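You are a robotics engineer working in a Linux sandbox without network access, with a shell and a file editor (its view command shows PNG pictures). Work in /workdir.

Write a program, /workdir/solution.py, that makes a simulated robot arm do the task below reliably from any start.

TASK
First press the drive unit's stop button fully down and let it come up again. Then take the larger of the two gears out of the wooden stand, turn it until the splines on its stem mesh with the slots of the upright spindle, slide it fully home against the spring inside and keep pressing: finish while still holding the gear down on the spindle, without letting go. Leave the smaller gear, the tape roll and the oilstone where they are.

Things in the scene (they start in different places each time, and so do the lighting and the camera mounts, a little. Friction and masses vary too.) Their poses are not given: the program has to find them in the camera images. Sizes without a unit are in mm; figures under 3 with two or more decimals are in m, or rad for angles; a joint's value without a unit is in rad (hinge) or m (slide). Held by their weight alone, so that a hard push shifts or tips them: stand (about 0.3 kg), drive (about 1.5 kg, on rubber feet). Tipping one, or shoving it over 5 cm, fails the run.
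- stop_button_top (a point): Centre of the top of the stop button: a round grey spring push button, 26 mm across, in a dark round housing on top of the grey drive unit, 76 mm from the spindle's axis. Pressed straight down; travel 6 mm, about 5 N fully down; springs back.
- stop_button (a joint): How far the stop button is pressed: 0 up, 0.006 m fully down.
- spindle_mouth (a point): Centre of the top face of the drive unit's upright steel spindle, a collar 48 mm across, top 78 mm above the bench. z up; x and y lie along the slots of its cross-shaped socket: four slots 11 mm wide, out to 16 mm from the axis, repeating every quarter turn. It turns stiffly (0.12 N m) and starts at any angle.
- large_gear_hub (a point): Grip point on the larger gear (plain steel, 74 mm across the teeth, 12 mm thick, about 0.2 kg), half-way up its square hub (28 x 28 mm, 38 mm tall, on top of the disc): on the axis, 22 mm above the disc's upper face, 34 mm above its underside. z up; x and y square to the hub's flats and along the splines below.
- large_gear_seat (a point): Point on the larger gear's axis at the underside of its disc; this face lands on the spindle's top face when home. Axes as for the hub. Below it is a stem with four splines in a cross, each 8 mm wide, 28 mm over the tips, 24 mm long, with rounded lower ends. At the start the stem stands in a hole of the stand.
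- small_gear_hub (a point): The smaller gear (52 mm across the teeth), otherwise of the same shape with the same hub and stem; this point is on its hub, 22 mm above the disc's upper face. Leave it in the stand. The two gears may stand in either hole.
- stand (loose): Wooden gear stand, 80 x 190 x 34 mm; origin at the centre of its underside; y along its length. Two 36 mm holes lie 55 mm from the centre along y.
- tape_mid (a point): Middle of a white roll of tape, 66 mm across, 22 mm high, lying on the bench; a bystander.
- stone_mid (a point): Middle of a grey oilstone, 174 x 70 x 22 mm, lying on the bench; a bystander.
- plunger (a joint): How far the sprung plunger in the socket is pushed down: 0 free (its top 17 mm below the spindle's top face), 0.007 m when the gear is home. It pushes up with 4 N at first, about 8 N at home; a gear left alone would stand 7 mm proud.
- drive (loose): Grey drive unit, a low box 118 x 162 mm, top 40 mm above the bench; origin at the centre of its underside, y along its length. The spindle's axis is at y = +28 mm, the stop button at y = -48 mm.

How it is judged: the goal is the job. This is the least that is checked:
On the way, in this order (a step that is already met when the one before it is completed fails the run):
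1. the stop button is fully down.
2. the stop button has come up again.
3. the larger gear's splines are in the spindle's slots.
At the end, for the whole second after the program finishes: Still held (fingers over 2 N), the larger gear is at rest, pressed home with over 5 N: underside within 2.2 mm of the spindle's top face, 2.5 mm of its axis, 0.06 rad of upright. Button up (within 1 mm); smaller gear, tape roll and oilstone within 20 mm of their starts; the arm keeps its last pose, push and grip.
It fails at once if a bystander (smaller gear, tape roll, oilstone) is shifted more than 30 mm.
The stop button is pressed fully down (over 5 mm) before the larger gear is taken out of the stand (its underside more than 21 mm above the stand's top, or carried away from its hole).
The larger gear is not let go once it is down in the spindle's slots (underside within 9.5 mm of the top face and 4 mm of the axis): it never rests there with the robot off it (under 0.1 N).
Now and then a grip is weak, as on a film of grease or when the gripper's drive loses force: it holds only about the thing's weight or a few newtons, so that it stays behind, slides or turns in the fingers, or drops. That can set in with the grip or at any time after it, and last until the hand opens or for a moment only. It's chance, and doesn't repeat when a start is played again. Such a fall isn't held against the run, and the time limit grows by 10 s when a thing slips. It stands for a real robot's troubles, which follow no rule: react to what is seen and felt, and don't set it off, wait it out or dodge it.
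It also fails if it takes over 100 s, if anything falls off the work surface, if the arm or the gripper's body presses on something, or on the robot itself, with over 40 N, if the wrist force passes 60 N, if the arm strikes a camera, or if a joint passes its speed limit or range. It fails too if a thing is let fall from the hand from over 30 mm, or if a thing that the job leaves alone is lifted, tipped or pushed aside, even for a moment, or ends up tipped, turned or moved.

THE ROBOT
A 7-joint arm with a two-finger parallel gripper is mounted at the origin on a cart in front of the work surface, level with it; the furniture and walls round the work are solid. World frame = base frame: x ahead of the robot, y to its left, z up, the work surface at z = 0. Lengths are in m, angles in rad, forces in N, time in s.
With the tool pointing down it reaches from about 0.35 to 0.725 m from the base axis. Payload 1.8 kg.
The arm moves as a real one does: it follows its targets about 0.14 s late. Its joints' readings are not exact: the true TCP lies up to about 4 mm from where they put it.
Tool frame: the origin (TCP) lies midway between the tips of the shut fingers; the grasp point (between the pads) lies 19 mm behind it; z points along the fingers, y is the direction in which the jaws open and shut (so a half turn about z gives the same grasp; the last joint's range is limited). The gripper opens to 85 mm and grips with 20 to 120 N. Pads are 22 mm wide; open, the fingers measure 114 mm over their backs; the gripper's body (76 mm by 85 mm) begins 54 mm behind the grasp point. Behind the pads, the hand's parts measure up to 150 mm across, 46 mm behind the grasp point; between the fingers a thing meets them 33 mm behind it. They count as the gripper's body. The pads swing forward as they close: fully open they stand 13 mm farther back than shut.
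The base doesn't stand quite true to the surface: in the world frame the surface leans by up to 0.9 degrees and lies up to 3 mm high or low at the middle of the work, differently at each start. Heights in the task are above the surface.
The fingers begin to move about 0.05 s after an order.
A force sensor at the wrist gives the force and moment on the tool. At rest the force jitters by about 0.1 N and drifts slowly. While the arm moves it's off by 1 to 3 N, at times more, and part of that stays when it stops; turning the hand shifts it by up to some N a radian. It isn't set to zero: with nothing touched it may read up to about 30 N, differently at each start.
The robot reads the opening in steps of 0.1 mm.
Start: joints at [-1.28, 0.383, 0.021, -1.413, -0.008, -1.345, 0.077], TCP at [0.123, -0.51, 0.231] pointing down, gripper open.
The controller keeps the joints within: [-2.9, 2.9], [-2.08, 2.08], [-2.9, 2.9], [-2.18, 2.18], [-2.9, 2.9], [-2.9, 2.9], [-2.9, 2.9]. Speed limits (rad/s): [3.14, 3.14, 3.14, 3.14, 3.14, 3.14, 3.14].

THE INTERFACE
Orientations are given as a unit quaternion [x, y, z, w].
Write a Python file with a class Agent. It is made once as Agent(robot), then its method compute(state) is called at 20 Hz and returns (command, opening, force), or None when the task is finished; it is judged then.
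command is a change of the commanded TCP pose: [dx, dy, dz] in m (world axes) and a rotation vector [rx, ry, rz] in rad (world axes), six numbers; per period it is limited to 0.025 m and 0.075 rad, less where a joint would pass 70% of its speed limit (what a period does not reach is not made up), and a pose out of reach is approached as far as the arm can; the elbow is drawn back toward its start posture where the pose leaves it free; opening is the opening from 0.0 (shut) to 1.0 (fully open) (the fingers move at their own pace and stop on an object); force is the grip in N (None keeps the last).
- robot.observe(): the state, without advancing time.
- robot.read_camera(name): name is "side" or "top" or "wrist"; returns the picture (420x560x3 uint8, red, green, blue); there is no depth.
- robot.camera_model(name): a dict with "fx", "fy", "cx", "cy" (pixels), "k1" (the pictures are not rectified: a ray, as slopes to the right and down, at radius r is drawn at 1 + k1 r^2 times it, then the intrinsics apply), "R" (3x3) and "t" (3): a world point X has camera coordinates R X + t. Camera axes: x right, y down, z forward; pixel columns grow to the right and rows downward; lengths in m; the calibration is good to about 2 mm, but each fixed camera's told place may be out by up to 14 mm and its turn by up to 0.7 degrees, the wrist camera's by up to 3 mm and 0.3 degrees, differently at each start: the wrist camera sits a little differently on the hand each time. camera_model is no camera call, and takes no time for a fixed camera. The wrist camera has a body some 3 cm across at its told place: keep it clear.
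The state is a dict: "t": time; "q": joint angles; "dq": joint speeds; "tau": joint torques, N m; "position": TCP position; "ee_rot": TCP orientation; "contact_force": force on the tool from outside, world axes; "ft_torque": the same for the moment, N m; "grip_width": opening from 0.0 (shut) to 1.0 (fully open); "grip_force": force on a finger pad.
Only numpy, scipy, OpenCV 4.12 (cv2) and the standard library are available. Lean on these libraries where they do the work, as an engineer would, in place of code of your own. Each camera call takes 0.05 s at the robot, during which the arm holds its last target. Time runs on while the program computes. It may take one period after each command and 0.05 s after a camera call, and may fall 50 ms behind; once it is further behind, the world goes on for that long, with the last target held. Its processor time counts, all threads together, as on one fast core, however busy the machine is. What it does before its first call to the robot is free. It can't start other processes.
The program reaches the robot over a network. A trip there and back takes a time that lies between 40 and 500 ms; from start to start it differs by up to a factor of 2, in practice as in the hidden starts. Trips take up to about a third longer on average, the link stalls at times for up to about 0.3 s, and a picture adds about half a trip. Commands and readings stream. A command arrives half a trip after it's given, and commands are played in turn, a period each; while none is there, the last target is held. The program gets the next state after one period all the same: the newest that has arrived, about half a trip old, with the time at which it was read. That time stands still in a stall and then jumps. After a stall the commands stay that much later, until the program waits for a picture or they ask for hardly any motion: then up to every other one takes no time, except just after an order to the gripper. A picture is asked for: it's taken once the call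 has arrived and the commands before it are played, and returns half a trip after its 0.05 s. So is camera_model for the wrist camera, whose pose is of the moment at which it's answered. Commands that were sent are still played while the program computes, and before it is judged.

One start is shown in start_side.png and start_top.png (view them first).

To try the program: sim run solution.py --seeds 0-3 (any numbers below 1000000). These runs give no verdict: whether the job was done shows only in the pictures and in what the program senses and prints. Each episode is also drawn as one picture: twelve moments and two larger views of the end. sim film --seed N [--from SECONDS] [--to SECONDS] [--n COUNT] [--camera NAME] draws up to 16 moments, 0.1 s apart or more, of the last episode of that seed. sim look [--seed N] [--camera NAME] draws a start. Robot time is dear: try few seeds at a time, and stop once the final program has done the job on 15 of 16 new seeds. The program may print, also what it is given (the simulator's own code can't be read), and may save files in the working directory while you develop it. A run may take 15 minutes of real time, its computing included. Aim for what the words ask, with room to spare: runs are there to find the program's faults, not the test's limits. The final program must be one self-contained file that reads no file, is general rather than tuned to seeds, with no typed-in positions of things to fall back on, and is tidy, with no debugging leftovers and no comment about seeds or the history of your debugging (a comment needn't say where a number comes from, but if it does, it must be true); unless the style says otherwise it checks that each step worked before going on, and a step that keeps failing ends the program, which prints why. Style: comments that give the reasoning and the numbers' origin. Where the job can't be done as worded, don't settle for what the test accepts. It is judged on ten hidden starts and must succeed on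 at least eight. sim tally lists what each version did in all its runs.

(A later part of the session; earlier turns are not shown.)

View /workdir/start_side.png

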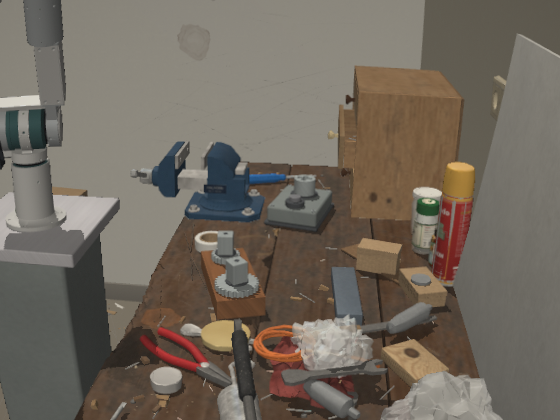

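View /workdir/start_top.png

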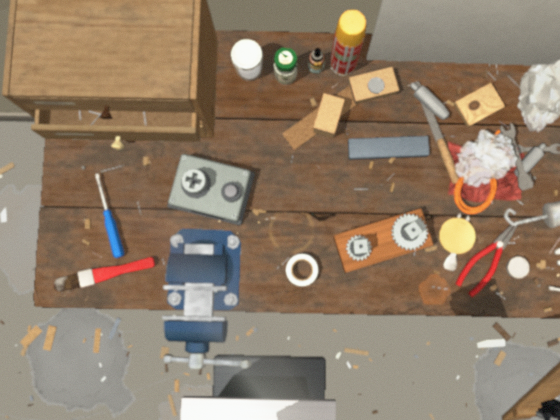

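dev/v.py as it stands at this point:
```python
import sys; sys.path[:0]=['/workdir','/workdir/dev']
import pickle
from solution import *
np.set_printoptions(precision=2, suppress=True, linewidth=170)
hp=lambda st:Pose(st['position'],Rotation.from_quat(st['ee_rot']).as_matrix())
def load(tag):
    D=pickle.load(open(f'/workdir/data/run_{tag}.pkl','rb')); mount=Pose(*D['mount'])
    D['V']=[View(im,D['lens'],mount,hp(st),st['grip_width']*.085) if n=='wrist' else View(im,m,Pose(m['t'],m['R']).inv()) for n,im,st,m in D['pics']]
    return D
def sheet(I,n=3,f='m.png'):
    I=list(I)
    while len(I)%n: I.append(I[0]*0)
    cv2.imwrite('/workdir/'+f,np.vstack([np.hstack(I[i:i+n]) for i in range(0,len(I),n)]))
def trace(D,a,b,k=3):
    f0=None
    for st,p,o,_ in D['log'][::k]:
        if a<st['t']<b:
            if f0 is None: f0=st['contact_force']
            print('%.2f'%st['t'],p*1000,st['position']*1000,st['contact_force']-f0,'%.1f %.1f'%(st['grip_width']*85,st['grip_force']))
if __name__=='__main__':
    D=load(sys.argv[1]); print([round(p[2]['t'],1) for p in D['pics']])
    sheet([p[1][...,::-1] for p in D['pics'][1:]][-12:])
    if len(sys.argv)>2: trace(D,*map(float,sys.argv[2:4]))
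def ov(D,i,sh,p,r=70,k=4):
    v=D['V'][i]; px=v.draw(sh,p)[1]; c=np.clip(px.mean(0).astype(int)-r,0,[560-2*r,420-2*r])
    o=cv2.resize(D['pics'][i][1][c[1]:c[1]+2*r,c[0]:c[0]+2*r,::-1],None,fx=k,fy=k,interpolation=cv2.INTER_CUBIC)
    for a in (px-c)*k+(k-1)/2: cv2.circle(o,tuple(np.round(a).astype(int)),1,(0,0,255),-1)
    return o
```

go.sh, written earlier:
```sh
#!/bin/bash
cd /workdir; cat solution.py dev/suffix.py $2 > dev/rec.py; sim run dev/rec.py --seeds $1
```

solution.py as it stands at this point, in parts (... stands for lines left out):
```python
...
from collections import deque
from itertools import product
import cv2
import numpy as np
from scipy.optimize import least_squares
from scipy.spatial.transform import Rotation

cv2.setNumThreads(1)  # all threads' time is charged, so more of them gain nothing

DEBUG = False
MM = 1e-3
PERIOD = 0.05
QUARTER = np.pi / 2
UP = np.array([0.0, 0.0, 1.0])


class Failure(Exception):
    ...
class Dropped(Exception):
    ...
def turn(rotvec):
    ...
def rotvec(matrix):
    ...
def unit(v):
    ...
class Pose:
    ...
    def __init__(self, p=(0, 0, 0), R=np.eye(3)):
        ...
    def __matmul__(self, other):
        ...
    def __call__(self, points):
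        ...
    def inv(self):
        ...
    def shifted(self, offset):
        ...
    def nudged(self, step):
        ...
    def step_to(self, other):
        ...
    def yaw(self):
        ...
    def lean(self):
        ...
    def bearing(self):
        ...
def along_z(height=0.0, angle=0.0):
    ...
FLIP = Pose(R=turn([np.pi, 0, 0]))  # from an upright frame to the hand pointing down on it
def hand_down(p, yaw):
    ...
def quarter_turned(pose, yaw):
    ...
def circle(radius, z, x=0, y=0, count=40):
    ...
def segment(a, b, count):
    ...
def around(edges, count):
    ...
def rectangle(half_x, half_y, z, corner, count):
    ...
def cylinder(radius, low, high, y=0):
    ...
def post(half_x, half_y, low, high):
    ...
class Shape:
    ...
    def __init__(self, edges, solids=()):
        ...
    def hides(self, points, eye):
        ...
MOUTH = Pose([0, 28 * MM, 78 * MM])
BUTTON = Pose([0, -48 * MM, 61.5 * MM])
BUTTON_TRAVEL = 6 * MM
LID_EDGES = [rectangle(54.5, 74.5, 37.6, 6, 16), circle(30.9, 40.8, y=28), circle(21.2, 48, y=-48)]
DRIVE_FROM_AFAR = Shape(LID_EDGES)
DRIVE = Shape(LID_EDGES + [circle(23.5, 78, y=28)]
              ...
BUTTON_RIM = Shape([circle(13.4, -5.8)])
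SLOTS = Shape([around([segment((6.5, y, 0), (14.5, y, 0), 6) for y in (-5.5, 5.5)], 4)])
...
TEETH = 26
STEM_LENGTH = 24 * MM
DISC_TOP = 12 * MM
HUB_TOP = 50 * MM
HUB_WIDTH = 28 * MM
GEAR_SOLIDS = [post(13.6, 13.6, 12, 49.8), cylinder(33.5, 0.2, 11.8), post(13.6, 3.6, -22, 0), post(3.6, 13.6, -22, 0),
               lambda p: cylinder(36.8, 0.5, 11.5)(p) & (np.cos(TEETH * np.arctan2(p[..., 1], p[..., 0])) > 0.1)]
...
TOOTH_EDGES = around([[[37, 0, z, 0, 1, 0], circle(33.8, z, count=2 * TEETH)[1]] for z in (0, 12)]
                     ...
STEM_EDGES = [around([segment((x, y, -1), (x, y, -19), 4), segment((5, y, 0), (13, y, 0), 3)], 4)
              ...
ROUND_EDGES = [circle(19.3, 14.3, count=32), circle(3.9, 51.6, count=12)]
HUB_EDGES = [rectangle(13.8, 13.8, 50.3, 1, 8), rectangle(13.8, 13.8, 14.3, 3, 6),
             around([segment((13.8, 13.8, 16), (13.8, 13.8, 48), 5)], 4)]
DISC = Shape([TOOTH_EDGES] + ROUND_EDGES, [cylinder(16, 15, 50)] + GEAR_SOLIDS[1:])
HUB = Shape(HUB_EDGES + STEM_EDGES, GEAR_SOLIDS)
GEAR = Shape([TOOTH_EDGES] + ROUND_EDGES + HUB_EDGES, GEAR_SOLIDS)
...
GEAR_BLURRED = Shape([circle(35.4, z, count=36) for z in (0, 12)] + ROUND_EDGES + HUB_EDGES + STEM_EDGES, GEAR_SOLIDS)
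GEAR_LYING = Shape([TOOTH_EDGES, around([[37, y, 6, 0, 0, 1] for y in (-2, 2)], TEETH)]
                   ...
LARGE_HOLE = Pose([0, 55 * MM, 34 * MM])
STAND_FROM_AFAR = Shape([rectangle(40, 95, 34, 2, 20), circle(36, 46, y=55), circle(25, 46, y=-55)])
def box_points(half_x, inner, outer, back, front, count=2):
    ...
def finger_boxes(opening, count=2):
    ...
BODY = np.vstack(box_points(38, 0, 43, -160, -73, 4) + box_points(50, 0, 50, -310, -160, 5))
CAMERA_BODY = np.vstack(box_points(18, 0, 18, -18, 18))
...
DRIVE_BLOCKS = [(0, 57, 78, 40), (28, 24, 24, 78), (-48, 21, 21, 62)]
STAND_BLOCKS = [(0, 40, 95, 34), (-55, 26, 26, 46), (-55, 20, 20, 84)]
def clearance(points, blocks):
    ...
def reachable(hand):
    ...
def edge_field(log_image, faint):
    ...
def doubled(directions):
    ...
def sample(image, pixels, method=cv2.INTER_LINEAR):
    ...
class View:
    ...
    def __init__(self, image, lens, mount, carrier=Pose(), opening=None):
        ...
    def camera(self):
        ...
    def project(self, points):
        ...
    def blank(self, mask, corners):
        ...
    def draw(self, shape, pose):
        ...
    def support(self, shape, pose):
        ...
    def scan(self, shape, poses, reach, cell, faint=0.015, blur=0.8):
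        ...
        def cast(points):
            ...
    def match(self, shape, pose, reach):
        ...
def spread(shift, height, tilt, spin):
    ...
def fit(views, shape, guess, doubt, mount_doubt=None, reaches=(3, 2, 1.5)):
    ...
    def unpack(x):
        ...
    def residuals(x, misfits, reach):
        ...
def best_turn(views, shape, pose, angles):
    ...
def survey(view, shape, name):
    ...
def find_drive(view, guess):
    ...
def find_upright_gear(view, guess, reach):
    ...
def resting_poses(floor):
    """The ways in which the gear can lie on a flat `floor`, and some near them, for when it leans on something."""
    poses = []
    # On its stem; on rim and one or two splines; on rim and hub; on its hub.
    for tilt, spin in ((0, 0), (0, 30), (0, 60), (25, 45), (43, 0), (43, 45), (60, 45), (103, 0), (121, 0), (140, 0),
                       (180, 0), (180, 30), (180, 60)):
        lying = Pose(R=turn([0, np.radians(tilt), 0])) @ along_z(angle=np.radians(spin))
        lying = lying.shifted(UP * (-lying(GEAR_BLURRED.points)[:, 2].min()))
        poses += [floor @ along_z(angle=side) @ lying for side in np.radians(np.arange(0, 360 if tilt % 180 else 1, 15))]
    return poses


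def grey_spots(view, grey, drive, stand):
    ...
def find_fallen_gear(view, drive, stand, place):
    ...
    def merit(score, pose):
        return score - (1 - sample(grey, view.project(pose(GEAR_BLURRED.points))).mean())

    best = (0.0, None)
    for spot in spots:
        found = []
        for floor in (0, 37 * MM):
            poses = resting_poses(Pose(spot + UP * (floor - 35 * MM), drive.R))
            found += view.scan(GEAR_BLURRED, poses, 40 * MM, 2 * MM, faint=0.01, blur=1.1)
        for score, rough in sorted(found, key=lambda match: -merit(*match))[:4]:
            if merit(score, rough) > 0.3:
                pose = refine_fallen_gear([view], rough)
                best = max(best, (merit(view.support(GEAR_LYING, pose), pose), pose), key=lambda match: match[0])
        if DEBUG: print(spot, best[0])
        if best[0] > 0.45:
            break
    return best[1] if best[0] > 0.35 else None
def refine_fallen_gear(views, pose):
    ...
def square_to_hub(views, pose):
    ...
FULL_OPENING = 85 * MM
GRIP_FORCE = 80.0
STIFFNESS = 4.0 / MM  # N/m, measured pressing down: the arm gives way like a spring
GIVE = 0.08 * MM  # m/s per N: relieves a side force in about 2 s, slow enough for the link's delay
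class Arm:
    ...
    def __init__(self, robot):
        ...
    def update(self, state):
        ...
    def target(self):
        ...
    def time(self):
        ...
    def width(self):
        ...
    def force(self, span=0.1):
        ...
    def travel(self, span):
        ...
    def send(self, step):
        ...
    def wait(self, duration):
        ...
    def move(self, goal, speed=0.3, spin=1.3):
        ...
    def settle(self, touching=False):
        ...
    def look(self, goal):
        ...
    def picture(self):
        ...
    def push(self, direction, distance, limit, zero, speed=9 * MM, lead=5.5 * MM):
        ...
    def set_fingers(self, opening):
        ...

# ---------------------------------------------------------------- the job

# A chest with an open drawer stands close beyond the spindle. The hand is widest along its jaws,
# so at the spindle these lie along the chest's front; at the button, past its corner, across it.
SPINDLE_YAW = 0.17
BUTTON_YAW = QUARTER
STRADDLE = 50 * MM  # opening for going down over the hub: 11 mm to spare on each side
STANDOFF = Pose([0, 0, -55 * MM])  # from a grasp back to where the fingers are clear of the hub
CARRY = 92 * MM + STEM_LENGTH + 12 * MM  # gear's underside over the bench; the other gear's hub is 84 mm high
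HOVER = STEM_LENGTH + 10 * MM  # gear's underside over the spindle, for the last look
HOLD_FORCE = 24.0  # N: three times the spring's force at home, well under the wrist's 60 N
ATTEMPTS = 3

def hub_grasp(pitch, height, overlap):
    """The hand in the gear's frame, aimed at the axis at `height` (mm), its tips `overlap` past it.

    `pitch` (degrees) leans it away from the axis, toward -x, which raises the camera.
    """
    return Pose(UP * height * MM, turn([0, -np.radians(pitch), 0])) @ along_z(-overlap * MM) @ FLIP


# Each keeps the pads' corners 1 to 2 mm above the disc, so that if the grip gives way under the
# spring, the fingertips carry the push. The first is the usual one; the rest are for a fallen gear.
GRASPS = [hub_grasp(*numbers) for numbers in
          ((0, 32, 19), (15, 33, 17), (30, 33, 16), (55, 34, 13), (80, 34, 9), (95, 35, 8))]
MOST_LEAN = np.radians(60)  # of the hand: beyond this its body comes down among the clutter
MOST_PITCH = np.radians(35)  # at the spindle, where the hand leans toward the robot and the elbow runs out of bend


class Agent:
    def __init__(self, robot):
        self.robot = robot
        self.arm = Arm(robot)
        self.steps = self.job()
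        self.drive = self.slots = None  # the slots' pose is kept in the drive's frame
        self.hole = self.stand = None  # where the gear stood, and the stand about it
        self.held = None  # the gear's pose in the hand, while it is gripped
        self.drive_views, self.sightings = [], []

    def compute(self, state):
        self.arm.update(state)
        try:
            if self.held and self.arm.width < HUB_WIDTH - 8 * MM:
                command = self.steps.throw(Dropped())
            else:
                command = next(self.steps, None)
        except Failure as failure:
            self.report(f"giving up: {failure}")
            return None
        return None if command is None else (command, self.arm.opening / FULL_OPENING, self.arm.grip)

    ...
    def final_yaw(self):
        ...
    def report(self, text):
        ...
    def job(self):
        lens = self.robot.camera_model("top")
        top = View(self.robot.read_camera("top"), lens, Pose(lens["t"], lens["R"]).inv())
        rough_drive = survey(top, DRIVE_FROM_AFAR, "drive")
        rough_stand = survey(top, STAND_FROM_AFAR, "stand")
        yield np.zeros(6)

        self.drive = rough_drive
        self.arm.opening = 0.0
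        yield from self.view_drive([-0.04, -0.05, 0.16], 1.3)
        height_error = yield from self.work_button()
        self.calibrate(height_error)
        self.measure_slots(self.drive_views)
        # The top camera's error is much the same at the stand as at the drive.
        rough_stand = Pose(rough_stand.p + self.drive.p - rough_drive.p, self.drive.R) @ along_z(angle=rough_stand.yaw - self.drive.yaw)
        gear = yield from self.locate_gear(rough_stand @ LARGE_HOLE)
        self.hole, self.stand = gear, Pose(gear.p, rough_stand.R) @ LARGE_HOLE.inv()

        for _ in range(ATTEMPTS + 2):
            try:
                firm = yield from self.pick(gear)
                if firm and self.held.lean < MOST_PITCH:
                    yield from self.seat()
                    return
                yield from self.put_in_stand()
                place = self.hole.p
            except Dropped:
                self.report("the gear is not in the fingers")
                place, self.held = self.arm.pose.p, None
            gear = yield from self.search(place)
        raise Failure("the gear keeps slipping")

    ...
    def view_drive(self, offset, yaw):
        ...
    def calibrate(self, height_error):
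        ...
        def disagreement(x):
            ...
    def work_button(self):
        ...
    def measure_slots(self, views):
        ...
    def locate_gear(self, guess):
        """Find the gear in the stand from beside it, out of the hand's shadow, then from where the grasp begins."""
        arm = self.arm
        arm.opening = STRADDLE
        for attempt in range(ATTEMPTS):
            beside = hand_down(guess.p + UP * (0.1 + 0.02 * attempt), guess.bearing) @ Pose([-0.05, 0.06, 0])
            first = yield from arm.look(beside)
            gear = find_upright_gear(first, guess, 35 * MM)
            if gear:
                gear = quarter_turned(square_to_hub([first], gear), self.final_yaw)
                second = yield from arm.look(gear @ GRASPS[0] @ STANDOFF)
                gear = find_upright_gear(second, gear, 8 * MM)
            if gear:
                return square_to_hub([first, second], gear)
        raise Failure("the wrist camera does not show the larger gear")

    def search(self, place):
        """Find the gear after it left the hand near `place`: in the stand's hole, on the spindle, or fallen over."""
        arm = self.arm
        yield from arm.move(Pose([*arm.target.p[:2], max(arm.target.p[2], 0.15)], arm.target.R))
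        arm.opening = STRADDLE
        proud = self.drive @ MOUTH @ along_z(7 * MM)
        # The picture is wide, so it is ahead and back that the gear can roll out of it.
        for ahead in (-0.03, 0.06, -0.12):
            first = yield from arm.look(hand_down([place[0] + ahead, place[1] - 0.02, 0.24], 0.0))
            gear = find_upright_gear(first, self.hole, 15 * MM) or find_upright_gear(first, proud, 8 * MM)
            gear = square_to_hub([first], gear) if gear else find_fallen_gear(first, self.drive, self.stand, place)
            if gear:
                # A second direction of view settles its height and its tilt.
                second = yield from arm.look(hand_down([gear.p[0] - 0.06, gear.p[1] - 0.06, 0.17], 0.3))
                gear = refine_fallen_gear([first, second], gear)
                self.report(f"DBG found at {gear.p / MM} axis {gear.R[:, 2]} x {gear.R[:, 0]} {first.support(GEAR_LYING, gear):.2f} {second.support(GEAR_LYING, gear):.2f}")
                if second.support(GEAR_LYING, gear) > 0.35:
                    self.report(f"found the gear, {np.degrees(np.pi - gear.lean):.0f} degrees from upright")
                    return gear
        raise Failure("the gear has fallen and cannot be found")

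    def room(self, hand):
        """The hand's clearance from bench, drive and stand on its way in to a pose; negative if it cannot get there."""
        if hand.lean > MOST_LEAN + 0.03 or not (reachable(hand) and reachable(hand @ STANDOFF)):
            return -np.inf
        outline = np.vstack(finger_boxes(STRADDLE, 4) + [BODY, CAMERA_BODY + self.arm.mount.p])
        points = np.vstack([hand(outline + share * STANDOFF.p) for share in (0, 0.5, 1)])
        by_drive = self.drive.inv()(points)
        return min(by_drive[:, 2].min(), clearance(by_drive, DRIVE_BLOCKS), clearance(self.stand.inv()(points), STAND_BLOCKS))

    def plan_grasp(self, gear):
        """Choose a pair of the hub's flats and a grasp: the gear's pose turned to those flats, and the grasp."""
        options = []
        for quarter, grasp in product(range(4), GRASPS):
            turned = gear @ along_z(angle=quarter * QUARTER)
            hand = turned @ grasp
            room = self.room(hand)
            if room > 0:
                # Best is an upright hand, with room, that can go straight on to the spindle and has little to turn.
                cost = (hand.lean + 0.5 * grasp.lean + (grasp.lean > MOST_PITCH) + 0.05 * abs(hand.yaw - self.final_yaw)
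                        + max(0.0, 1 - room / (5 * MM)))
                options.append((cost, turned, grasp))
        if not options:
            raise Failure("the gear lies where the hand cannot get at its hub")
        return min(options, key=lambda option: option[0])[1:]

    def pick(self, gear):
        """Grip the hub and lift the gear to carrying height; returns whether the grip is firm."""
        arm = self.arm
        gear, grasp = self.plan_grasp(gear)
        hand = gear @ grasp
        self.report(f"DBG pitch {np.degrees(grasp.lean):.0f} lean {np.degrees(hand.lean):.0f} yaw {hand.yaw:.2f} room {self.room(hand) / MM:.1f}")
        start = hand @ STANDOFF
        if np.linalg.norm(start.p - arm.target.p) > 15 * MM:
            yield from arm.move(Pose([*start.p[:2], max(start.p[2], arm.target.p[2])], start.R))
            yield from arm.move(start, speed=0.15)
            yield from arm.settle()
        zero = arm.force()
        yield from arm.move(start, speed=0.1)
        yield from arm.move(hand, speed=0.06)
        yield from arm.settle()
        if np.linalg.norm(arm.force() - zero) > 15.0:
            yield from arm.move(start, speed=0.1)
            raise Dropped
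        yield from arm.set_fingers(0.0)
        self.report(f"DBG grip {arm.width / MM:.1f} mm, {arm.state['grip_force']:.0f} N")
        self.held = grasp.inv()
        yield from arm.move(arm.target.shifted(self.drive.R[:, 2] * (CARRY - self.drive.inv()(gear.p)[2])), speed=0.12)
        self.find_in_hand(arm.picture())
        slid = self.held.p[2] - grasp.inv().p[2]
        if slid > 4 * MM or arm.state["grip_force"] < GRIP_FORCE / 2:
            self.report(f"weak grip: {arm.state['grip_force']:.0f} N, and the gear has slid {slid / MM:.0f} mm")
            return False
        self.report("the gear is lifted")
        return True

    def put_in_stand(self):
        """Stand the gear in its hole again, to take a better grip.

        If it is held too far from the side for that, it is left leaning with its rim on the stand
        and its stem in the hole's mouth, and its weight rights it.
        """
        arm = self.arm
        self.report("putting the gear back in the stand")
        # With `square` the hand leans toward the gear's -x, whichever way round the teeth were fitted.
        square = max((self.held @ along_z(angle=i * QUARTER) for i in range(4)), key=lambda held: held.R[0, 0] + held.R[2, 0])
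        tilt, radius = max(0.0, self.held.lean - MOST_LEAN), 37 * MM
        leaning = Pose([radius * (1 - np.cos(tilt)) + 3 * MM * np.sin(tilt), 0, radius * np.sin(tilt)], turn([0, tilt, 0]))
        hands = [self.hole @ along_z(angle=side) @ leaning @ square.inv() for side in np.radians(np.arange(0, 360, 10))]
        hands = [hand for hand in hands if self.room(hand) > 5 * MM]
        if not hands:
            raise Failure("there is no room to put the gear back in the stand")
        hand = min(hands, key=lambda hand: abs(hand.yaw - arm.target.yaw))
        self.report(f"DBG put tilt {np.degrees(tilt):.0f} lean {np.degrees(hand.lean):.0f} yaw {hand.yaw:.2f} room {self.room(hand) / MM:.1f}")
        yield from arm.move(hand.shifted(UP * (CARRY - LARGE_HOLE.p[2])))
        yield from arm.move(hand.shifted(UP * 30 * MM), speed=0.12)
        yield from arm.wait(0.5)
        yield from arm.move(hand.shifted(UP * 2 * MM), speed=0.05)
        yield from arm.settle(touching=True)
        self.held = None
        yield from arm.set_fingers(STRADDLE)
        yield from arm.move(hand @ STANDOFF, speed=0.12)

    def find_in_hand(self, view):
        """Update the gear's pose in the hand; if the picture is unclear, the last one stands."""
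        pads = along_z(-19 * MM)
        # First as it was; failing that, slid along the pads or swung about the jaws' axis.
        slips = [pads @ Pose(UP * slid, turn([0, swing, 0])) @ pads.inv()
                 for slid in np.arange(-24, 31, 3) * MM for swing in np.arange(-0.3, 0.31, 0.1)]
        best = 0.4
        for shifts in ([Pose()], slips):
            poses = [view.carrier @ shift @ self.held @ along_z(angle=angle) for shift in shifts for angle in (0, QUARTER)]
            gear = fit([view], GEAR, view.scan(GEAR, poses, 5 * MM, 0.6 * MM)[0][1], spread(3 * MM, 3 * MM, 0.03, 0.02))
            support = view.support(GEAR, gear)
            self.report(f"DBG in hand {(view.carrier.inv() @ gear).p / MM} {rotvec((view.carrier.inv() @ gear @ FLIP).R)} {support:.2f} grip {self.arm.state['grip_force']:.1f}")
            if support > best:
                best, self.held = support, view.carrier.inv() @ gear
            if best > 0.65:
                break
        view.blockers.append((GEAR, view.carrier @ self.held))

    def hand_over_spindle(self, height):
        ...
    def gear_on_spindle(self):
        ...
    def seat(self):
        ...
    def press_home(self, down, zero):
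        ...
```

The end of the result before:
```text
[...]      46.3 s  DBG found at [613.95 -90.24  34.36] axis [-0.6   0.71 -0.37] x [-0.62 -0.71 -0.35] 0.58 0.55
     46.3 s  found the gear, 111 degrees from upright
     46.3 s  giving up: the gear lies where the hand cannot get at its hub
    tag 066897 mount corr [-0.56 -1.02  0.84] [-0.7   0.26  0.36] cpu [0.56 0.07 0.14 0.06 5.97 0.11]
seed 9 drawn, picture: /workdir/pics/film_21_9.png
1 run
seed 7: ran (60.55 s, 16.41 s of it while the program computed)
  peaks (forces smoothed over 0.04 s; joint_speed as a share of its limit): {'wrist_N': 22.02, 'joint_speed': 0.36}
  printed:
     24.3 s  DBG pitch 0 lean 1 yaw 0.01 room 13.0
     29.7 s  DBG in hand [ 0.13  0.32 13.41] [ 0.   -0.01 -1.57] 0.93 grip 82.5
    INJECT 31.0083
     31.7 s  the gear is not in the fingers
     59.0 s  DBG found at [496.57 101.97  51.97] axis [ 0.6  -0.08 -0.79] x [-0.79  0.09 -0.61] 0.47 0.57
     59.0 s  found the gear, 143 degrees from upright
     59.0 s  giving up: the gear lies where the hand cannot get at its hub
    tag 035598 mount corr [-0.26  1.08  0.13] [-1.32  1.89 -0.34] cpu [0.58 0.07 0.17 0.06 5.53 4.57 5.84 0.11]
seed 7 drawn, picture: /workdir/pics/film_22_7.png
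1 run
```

```bash
cd /workdir; python3 - <<'E'
s=open('solution.py').read()
def rep(a,b,new):
    global s
    i=s.index(a); j=s.index(b,i) if b else len(s); s=s[:i]+new+s[j:]
def sub(a,b):
    global s
    assert a in s,a
    s=s.replace(a,b)
rep("    # On its stem; on rim","        lying = Pose(R=turn",'''    # (tilt, turn about its axis): on its stem; on rim and splines; on rim and the hub's corner or edge; on its hub.
    for tilt, spin in ((0, 0), (0, 30), (0, 60), (25, 45), (43, 0), (43, 45), (60, 45), (95, 20), (110, 45), (115, 20),
                       (115, 70), (121, 0), (142, 0), (142, 45), (180, 0), (180, 30), (180, 60)):
''')
rep("    def plan_grasp","    def pick",'''    def plan_grasp(self, gear):
        """The best pose in which the hand can grip the hub."""
        hands = [gear @ along_z(angle=i * QUARTER) @ grasp for i in range(4) for grasp in TOP_GRASPS]
        # From the side the jaws are kept about level, to clear the bench, even if they then hold the hub
        # by its edges: such a grip only has to get the gear back to the stand.
        level = np.arctan2(-gear.R[2, 1], -gear.R[2, 0])
        hands += [gear @ along_z(angle=level + roll) @ grasp for roll in (-0.35, 0, 0.35) for grasp in SIDE_GRASPS]
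        options = []
        for hand in hands:
            room, pitch = self.room(hand), (gear.inv() @ hand).lean
            if room > 0:
                # Best is an upright hand, with room, that can go straight on to the spindle and has little to turn.
                cost = (hand.lean + 0.5 * pitch + (pitch > MOST_PITCH) + 0.05 * abs(hand.yaw - self.final_yaw)
                        + max(0.0, 1 - room / (5 * MM)))
                options.append((cost, hand))
        if not options:
            raise Failure("the gear lies where the hand cannot get at its hub")
        return min(options, key=lambda option: option[0])[1]

''')
rep("# Each keeps the pads'","MOST_LEAN",'''# These keep the pads' corners 1 to 2 mm above the disc, so that if the grip gives way under the
# spring, the fingertips carry the push. The first is the usual one; all others are for a fallen gear.
TOP_GRASPS = [hub_grasp(0, 32, 19), hub_grasp(15, 33, 17), hub_grasp(30, 33, 16)]
SIDE_GRASPS = [hub_grasp(55, 34, 13), hub_grasp(80, 34, 9), hub_grasp(95, 35, 8)]
''')
sub("GRASPS[0] @ STANDOFF","TOP_GRASPS[0] @ STANDOFF")
sub("        gear, grasp = self.plan_grasp(gear)\n        hand = gear @ grasp\n","        hand = self.plan_grasp(gear)\n        planned = hand.inv() @ gear\n")
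sub("np.degrees(grasp.lean)","np.degrees(planned.lean)")
sub("self.held = grasp.inv()","self.held = planned").__class__
sub("slid = self.held.p[2] - grasp.inv().p[2]","slid = self.held.p[2] - planned.p[2]")
rep("        # With `square` the hand","        tilt, radius",'''        # Turned about its axis, which makes no difference in the hole, so that the hand leans toward its -x.
        held = self.held @ along_z(angle=np.arctan2(self.held.R[2, 1], self.held.R[2, 0]))
''')
sub("leaning @ square.inv()","leaning @ held.inv()")
sub('''        best = 0.4
        for shifts in ([Pose()], slips):
            poses = [view.carrier @ shift @ self.held @ along_z(angle=angle) for shift in shifts for angle in (0, QUARTER)]
''','''        # The pads tend to turn the hub square to them, and the teeth can then lie either of two ways.
        square = self.held @ along_z(angle=np.arctan2(-self.held.R[1, 0], self.held.R[1, 1]))
        best = 0.4
        for shifts in ([Pose()], slips):
            poses = [view.carrier @ shift @ held for shift in shifts for held in (self.held, square, square @ along_z(angle=QUARTER))]
''')
open('solution.py','w').write(s)
E
cat > dev/t9.py <<'E'
from v import *
import time, solution
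solution.DEBUG=True
np.set_printoptions(precision=3)
O=[]
for tag in sys.argv[1:]:
    D=load(tag); dr=Pose(*D['drive']); st=survey(D['V'][0],STAND_FROM_AFAR,''); st=Pose(st.p+dr.p-survey(D['V'][0],DRIVE_FROM_AFAR,'').p,st.R)
    I=[i for i,v in enumerate(D['V']) if i and v.carrier.p[2]>.22]
    for i in I[-1:]:
        v=D['V'][i]
        t=time.time(); g=find_fallen_gear(v,dr,st,v.carrier.p+[.03,.02,-.1]); print(tag,i,time.time()-t)
        O.append(D['pics'][i][1][...,::-1].copy())
        if g:
            for a in v.draw(GEAR_LYING,g)[1]: O[-1][int(a[1]+.5),int(a[0]+.5)]=(0,0,255)
            g=refine_fallen_gear([v,D['V'][i+1]],g)
            A=Agent.__new__(Agent); A.drive=dr; A.stand=st; A.slots=Pose(*D['slots']); A.arm=type('a',(),{'mount':v.mount})
            level = np.arctan2(-g.R[2, 1], -g.R[2, 0])
            for r in (-.35,0,.35):
                for gr in SIDE_GRASPS:
                    h=g@along_z(angle=level+r)@gr; print(r,round(gr.lean,2),round(h.lean,2),round(h.yaw,2),round(np.linalg.norm(h([0,0,-.31])-.21*UP),3),round(A.room(h)*1000,1))
    if len(I)>1: O.append(D['pics'][I[0]][1][...,::-1].copy())
sheet(O)
E
python3 dev/t9.py 030260 066897 035598
```

View /workdir/m.png

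```text
[ 0.641 -0.168  0.035] 0.6237205
030260 9 1.0993397235870361
-0.35 0.96 1.02 0.6 0.728 -4.1
-0.35 1.4 0.63 0.86 0.654 -1.1
-0.35 1.66 0.43 0.96 0.614 1.2
0 0.96 0.96 0.93 0.793 -inf
0 1.4 0.53 0.93 0.74 9.1
0 1.66 0.27 0.93 0.706 11.6
0.35 0.96 1.02 1.25 0.855 -inf
0.35 1.4 0.63 0.99 0.821 -inf
0.35 1.66 0.43 0.89 0.791 -inf
[ 0.608 -0.083  0.036] 0.65176815
066897 7 1.0397751331329346
-0.35 0.96 1.06 1.93 0.38 -inf
-0.35 1.4 0.66 2.21 0.419 -inf
-0.35 1.66 0.46 2.31 0.473 -12.1
0 0.96 1.0 2.28 0.45 -21.8
0 1.4 0.57 2.28 0.497 -19.3
0 1.66 0.31 2.28 0.544 -14.4
0.35 0.96 1.06 2.62 0.53 -inf
0.35 1.4 0.66 2.35 0.585 -21.8
0.35 1.66 0.46 2.24 0.626 -18.2
[0.502 0.1   0.04 ] 0.42328173
[0.431 0.13  0.04 ] 0.42328173
[0.293 0.007 0.037] 0.42328173
[0.327 0.296 0.041] 0.42328173
[0.546 0.014 0.039] 0.42328173
[0.557 0.093 0.04 ] 0.42328173
[0.616 0.005 0.04 ] 0.42328173
[0.626 0.084 0.041] 0.42328173
035598 9 8.179558277130127
-0.35 0.96 1.56 -1.36 0.843 -inf
-0.35 1.4 1.13 -0.26 0.801 -inf
-0.35 1.66 0.88 -0.09 0.758 -inf
0 0.96 1.53 -0.13 0.832 -inf
0 1.4 1.09 -0.13 0.786 -inf
0 1.66 0.83 -0.13 0.742 -inf
0.35 0.96 1.56 1.1 0.81 -inf
0.35 1.4 1.13 -0.0 0.758 -inf
0.35 1.66 0.88 -0.18 0.712 -18.2
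```

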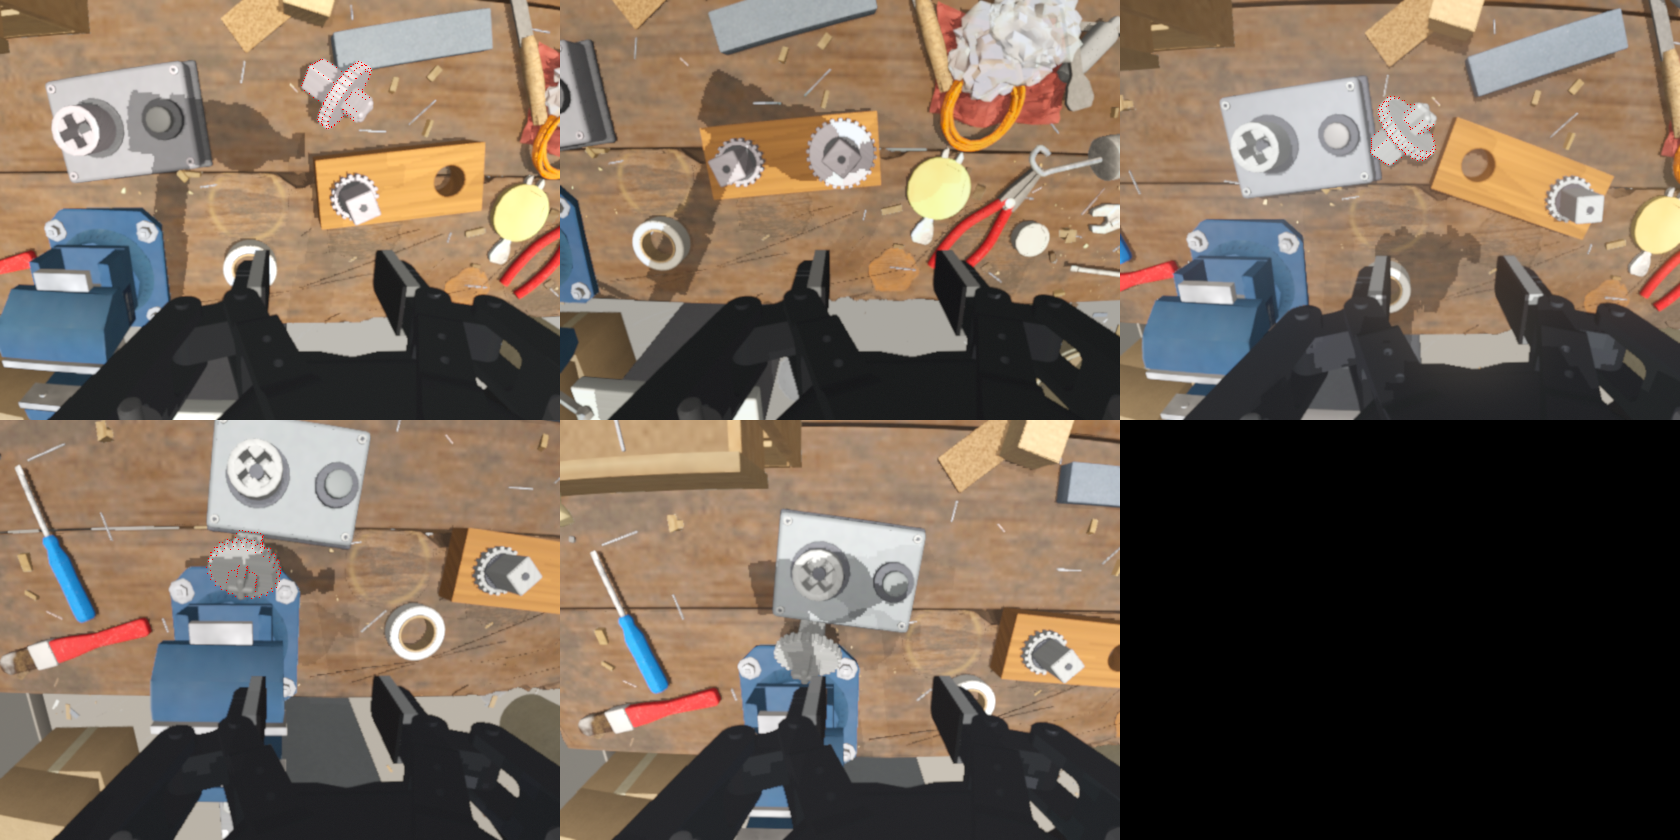

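```bash
cd /workdir; python3 - <<'E'
s=open('solution.py').read()
def rep(a,b,new):
    global s
    i=s.index(a); j=s.index(b,i) if b else len(s); s=s[:i]+new+s[j:]
def sub(a,b):
    global s
    assert a in s,a
    s=s.replace(a,b)
rep("# These keep the pads'","MOST_LEAN",'''# These keep the pads' corners 1 to 2 mm above the disc, so that if the grip gives way under the
# spring, the fingertips carry the push. The first is the usual one; the others are for a leaning gear.
HUB_GRASPS = [hub_grasp(0, 32, 19), hub_grasp(15, 33, 17), hub_grasp(30, 33, 16)]
# For a gear lying on its hub: pinch the disc from -x, the tips stopping 4 mm short of the hub's corners.
RIM_GRASPS = [Pose([-24 * MM, 0, DISC_TOP / 2], turn([0, QUARTER, 0])) @ along_z(angle=side) for side in (QUARTER, -QUARTER)]
''')
rep("MOST_PITCH = ","\n\n\nclass Agent","")
s=s.replace("among the clutter\n\n\n\nclass","among the clutter\n\n\nclass")
s=s.replace("TOP_GRASPS","HUB_GRASPS")
sub("STRADDLE = 50 * MM  # opening for going down over the hub: 11 mm to spare on each side","SPARE = 22 * MM  # the fingers open this much wider than what they go over")
rep("    def room(self","    def put_in_stand",'''    def room(self, hand, width):
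        """The hand's clearance from bench, drive and stand on its way in to a pose; negative if it cannot get there."""
        if hand.lean > MOST_LEAN + 0.03 or not (reachable(hand) and reachable(hand @ STANDOFF)):
            return -np.inf
        outline = np.vstack(finger_boxes(width + SPARE, 4) + [BODY, CAMERA_BODY + self.arm.mount.p])
        points = np.vstack([hand(outline + share * STANDOFF.p) for share in (0, 0.5, 1)])
        by_drive = self.drive.inv()(points)
        return min(by_drive[:, 2].min(), clearance(by_drive, DRIVE_BLOCKS), clearance(self.stand.inv()(points), STAND_BLOCKS))

    def plan_grasp(self, gear):
        """The best pose in which the hand can grip the gear, and the width of what it then holds."""
        grips = [(gear @ along_z(angle=i * QUARTER) @ grasp, HUB_WIDTH) for i in range(4) for grasp in HUB_GRASPS]
        downhill = np.arctan2(-gear.R[2, 1], -gear.R[2, 0])
        grips += [(gear @ along_z(angle=downhill + aside) @ grasp, DISC_TOP)
                  for aside in np.arange(-2, 3) * 0.25 for grasp in RIM_GRASPS]
        options = []
        for hand, width in grips:
            room = self.room(hand, width)
            if room > 0:
                # Best is an upright hand in line with the gear, with room, and with little to turn afterward.
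                cost = (hand.lean + 0.7 * (gear.inv() @ hand).lean + max(0.0, 1 - room / (5 * MM))
                        + 0.05 * abs(hand.yaw - self.final_yaw))
                options.append((cost, hand, width))
        if not options:
            raise Failure("the gear lies where the hand cannot get at it")
        return min(options, key=lambda option: option[0])[1:]

    def pick(self, gear):
        """Grip the gear and lift it to carrying height; returns whether it is held firmly by the hub."""
        arm = self.arm
        hand, self.held_width = self.plan_grasp(gear)
        planned = hand.inv() @ gear
        self.report(f"DBG pitch {np.degrees(planned.lean):.0f} lean {np.degrees(hand.lean):.0f} yaw {hand.yaw:.2f} room {self.room(hand, self.held_width) / MM:.1f}")
        arm.opening = self.held_width + SPARE
        start = hand @ STANDOFF
        if np.linalg.norm(start.p - arm.target.p) > 15 * MM:
            yield from arm.move(Pose([*start.p[:2], max(start.p[2], 0.13)], start.R))
            yield from arm.move(start, speed=0.15)
            yield from arm.settle()
        zero = arm.force()
        yield from arm.move(start, speed=0.1)
        yield from arm.move(hand, speed=0.06)
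        yield from arm.settle()
        if np.linalg.norm(arm.force() - zero) > 15.0:
            yield from arm.move(start, speed=0.1)
            raise Dropped("the fingers met something on the way in")
        yield from arm.set_fingers(0.0)
        self.report(f"DBG grip {arm.width / MM:.1f} mm, {arm.state['grip_force']:.0f} N")
        self.held = planned
        yield from arm.move(arm.target.shifted(self.drive.R[:, 2] * (CARRY - self.drive.inv()(gear.p)[2])), speed=0.12)
        if self.held_width != HUB_WIDTH:
            return False
        self.find_in_hand(arm.picture())
        slid = self.held.p[2] - planned.p[2]
        if slid > 4 * MM or arm.state["grip_force"] < GRIP_FORCE / 2:
            self.report(f"weak grip: {arm.state['grip_force']:.0f} N, and the gear has slid {slid / MM:.0f} mm")
            return False
        self.report("the gear is lifted")
        return True

''')
sub("If it is held too far from the side for that, it is left leaning with its rim on the stand\n        and its stem in the hole's mouth, and its weight rights it.","Held by the rim, it cannot be brought upright. It is left leaning, with the far side of its rim\n        on the stand and its stem in the hole's mouth, and its weight rights it.")
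sub("if self.room(hand) > 5 * MM]","if self.room(hand, self.held_width) > 5 * MM]")
sub("room {self.room(hand) / MM:.1f}","room {self.room(hand, self.held_width) / MM:.1f}")
sub("yield from arm.set_fingers(STRADDLE)","yield from arm.set_fingers(self.held_width + SPARE)")
s=s.replace("arm.opening = STRADDLE","arm.opening = HUB_WIDTH + SPARE")
sub('''                firm = yield from self.pick(gear)
                if firm and self.held.lean < MOST_PITCH:
''','''                if (yield from self.pick(gear)):
''')
sub('''            except Dropped:
                self.report("the gear is not in the fingers")
''','''            except Dropped as trouble:
                self.report(trouble)
''')
sub('''self.arm.width < HUB_WIDTH - 8 * MM:
                command = self.steps.throw(Dropped())''','''self.arm.width < self.held_width / 2:
                command = self.steps.throw(Dropped("the gear is not in the fingers"))''')
sub("        self.held = None  # the gear's pose in the hand, while it is gripped\n","        self.held = None  # the gear's pose in the hand, while it is gripped\n        self.held_width = HUB_WIDTH\n")
rep("        # The pads tend to turn","        best = 0.4","")
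sub("poses = [view.carrier @ shift @ held for shift in shifts for held in (self.held, square, square @ along_z(angle=QUARTER))]","poses = [view.carrier @ shift @ self.held @ along_z(angle=angle) for shift in shifts for angle in (0, QUARTER)]")
sub('''                place = self.hole.p
            except''','''                place = self.hole.p
            except''')
sub("        if best[0] > 0.45:\n            break\n    return best[1] if best[0] > 0.35 else None","        if best[0] > 0.35:\n            return best[1]\n    return None")
sub("        if DEBUG: print(spot, best[0])\n","")
sub("DEBUG = False\n","")
open('solution.py','w').write(s)
t=open('dev/t9.py').read()
i=t.index("            level ="); j=t.index("    if len(I)>1")
t=t[:i]+'''            try:
                h,w=A.plan_grasp(g); print(w,h.lean,h.yaw,A.room(h,w))
            except Failure as e: print(e)
'''+t[j:]
open('dev/t9.py','w').write(t)
E
python3 dev/t9.py 030260 066897 035598; F="button pressed\|slots seen\|DBG rim\|is lifted"; echo 0.12 > dev/share; dev/go.sh 9 dev/x3.py | grep -v "$F"
```

```text
030260 9 1.0585105419158936
0.012 0.3538043915260476 -0.6449602217914663 0.039055546715936064
066897 7 1.0662548542022705
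0.012 0.4627375914839998 0.8030017957135437 0.006400684098965677
035598 9 1.1103379726409912
the gear lies where the hand cannot get at it
seed 9: stopped at 110.01 s: out of time (110.01 s, 3.18 s of it while the program computed)
  peaks (forces smoothed over 0.04 s; joint_speed as a share of its limit): {'wrist_N': 25.62, 'joint_speed': 0.69}
  printed:
     26.7 s  DBG pitch 0 lean 0 yaw -0.31 room 13.0
     30.8 s  DBG grip 27.0 mm, 82 N
     32.7 s  DBG in hand [-0.22  0.35 13.71] [-0. -0.  0.] 0.87 grip 82.0
    INJECT 32.975
     33.8 s  the gear is not in the fingers
     41.7 s  DBG found at [590.22 -98.1   33.92] axis [ 0.01  0.88 -0.47] x [-1.    0.02  0.01] 0.66 0.62
     41.7 s  found the gear, 118 degrees from upright
     41.7 s  DBG pitch 90 lean 31 yaw 0.11 room 1.0
     49.2 s  DBG grip 9.5 mm, 81 N
     50.4 s  putting the gear back in the stand
     50.4 s  DBG put tilt 30 lean 60 yaw -2.58 room 12.7
     68.5 s  DBG found at [ 573.01 -163.44   34.82] axis [0.   0.01 1.  ] x [ 0.7   0.72 -0.01] 0.71 0.79
     68.5 s  found the gear, 1 degrees from upright
     68.5 s  DBG pitch 0 lean 1 yaw 0.80 room 12.7
     75.7 s  DBG grip 27.7 mm, 80 N
     77.6 s  DBG in hand [-1.47  1.73 13.88] [-0.02 -0.01 -1.56] 0.52 grip 79.1
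     77.6 s  DBG in hand [-3.68  1.98 17.45] [-0.02 -0.01 -1.54] 0.70 grip 79.1
     77.6 s  weak grip: 79 N, and the gear has slid 4 mm
     77.6 s  putting the gear back in the stand
     77.6 s  DBG put tilt 0 lean 1 yaw 0.66 room 16.8
     90.6 s  DBG found at [ 573.64 -158.32   35.93] axis [0.   0.01 1.  ] x [-0.75 -0.66  0.01] 0.72 0.81
     90.6 s  found the gear, 1 degrees from upright
     90.6 s  DBG pitch 0 lean 1 yaw 0.72 room 13.7
     98.0 s  DBG grip 27.8 mm, 9 N
     99.1 s  the gear is not in the fingers
    105.4 s  DBG found at [ 572.58 -157.28   34.23] axis [0.   0.01 1.  ] x [-0.75 -0.66  0.01] 0.70 0.86
    105.4 s  found the gear, 0 degrees from upright
    105.4 s  DBG pitch 0 lean 0 yaw 0.72 room 12.2
seed 9 drawn, picture: /workdir/pics/film_23_9.png
1 run
```

```bash
cd /workdir; ls -la data | tail -20; sim film --seed 9 --from 49 --to 64 --n 16 --camera side;  sim film --seed 9 --from 73 --to 80.5 --n 16 --camera wrist; sim film --seed 9 --from 95.5 --to 100 --n 16 --camera wrist; ls -t pics | head -4
```

```text
total 107052
drwxr-xr-x 2 agent agent    4096 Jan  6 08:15 .
drwxr-xr-x 5 agent agent    4096 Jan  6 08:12 ..
-rw-r--r-- 1 agent agent 2118417 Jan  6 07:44 p0.pkl
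-rw-r--r-- 1 agent agent 8071496 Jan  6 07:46 p1.pkl
-rw-r--r-- 1 agent agent 6086828 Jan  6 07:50 p2.pkl
-rw-r--r-- 1 agent agent 8298489 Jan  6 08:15 run_002121.pkl
-rw-r--r-- 1 agent agent 9111695 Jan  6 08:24 run_004886.pkl
-rw-r--r-- 1 agent agent 9170072 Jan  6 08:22 run_019704.pkl
-rw-r--r-- 1 agent agent 8351993 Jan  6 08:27 run_030260.pkl
-rw-r--r-- 1 agent agent 8218215 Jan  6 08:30 run_035598.pkl
-rw-r--r-- 1 agent agent 6766321 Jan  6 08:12 run_060082.pkl
-rw-r--r-- 1 agent agent 6760241 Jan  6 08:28 run_066897.pkl
-rw-r--r-- 1 agent agent 6819226 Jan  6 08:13 run_067863.pkl
-rw-r--r-- 1 agent agent 6822874 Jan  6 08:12 run_142198.pkl
-rw-r--r-- 1 agent agent 6812529 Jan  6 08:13 run_148506.pkl
-rw-r--r-- 1 agent agent 6823482 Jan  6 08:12 run_174307.pkl
-rw-r--r-- 1 agent agent 9351891 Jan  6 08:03 run_231304.pkl
picture: /workdir/pics/part_2_9.png
picture: /workdir/pics/part_3_9.png
picture: /workdir/pics/part_4_9.png
part_4_9.png
part_3_9.png
part_2_9.png
film_23_9.png
```

View /workdir/pics/part_2_9.png

View /workdir/pics/part_3_9.png

View /workdir/pics/part_4_9.png

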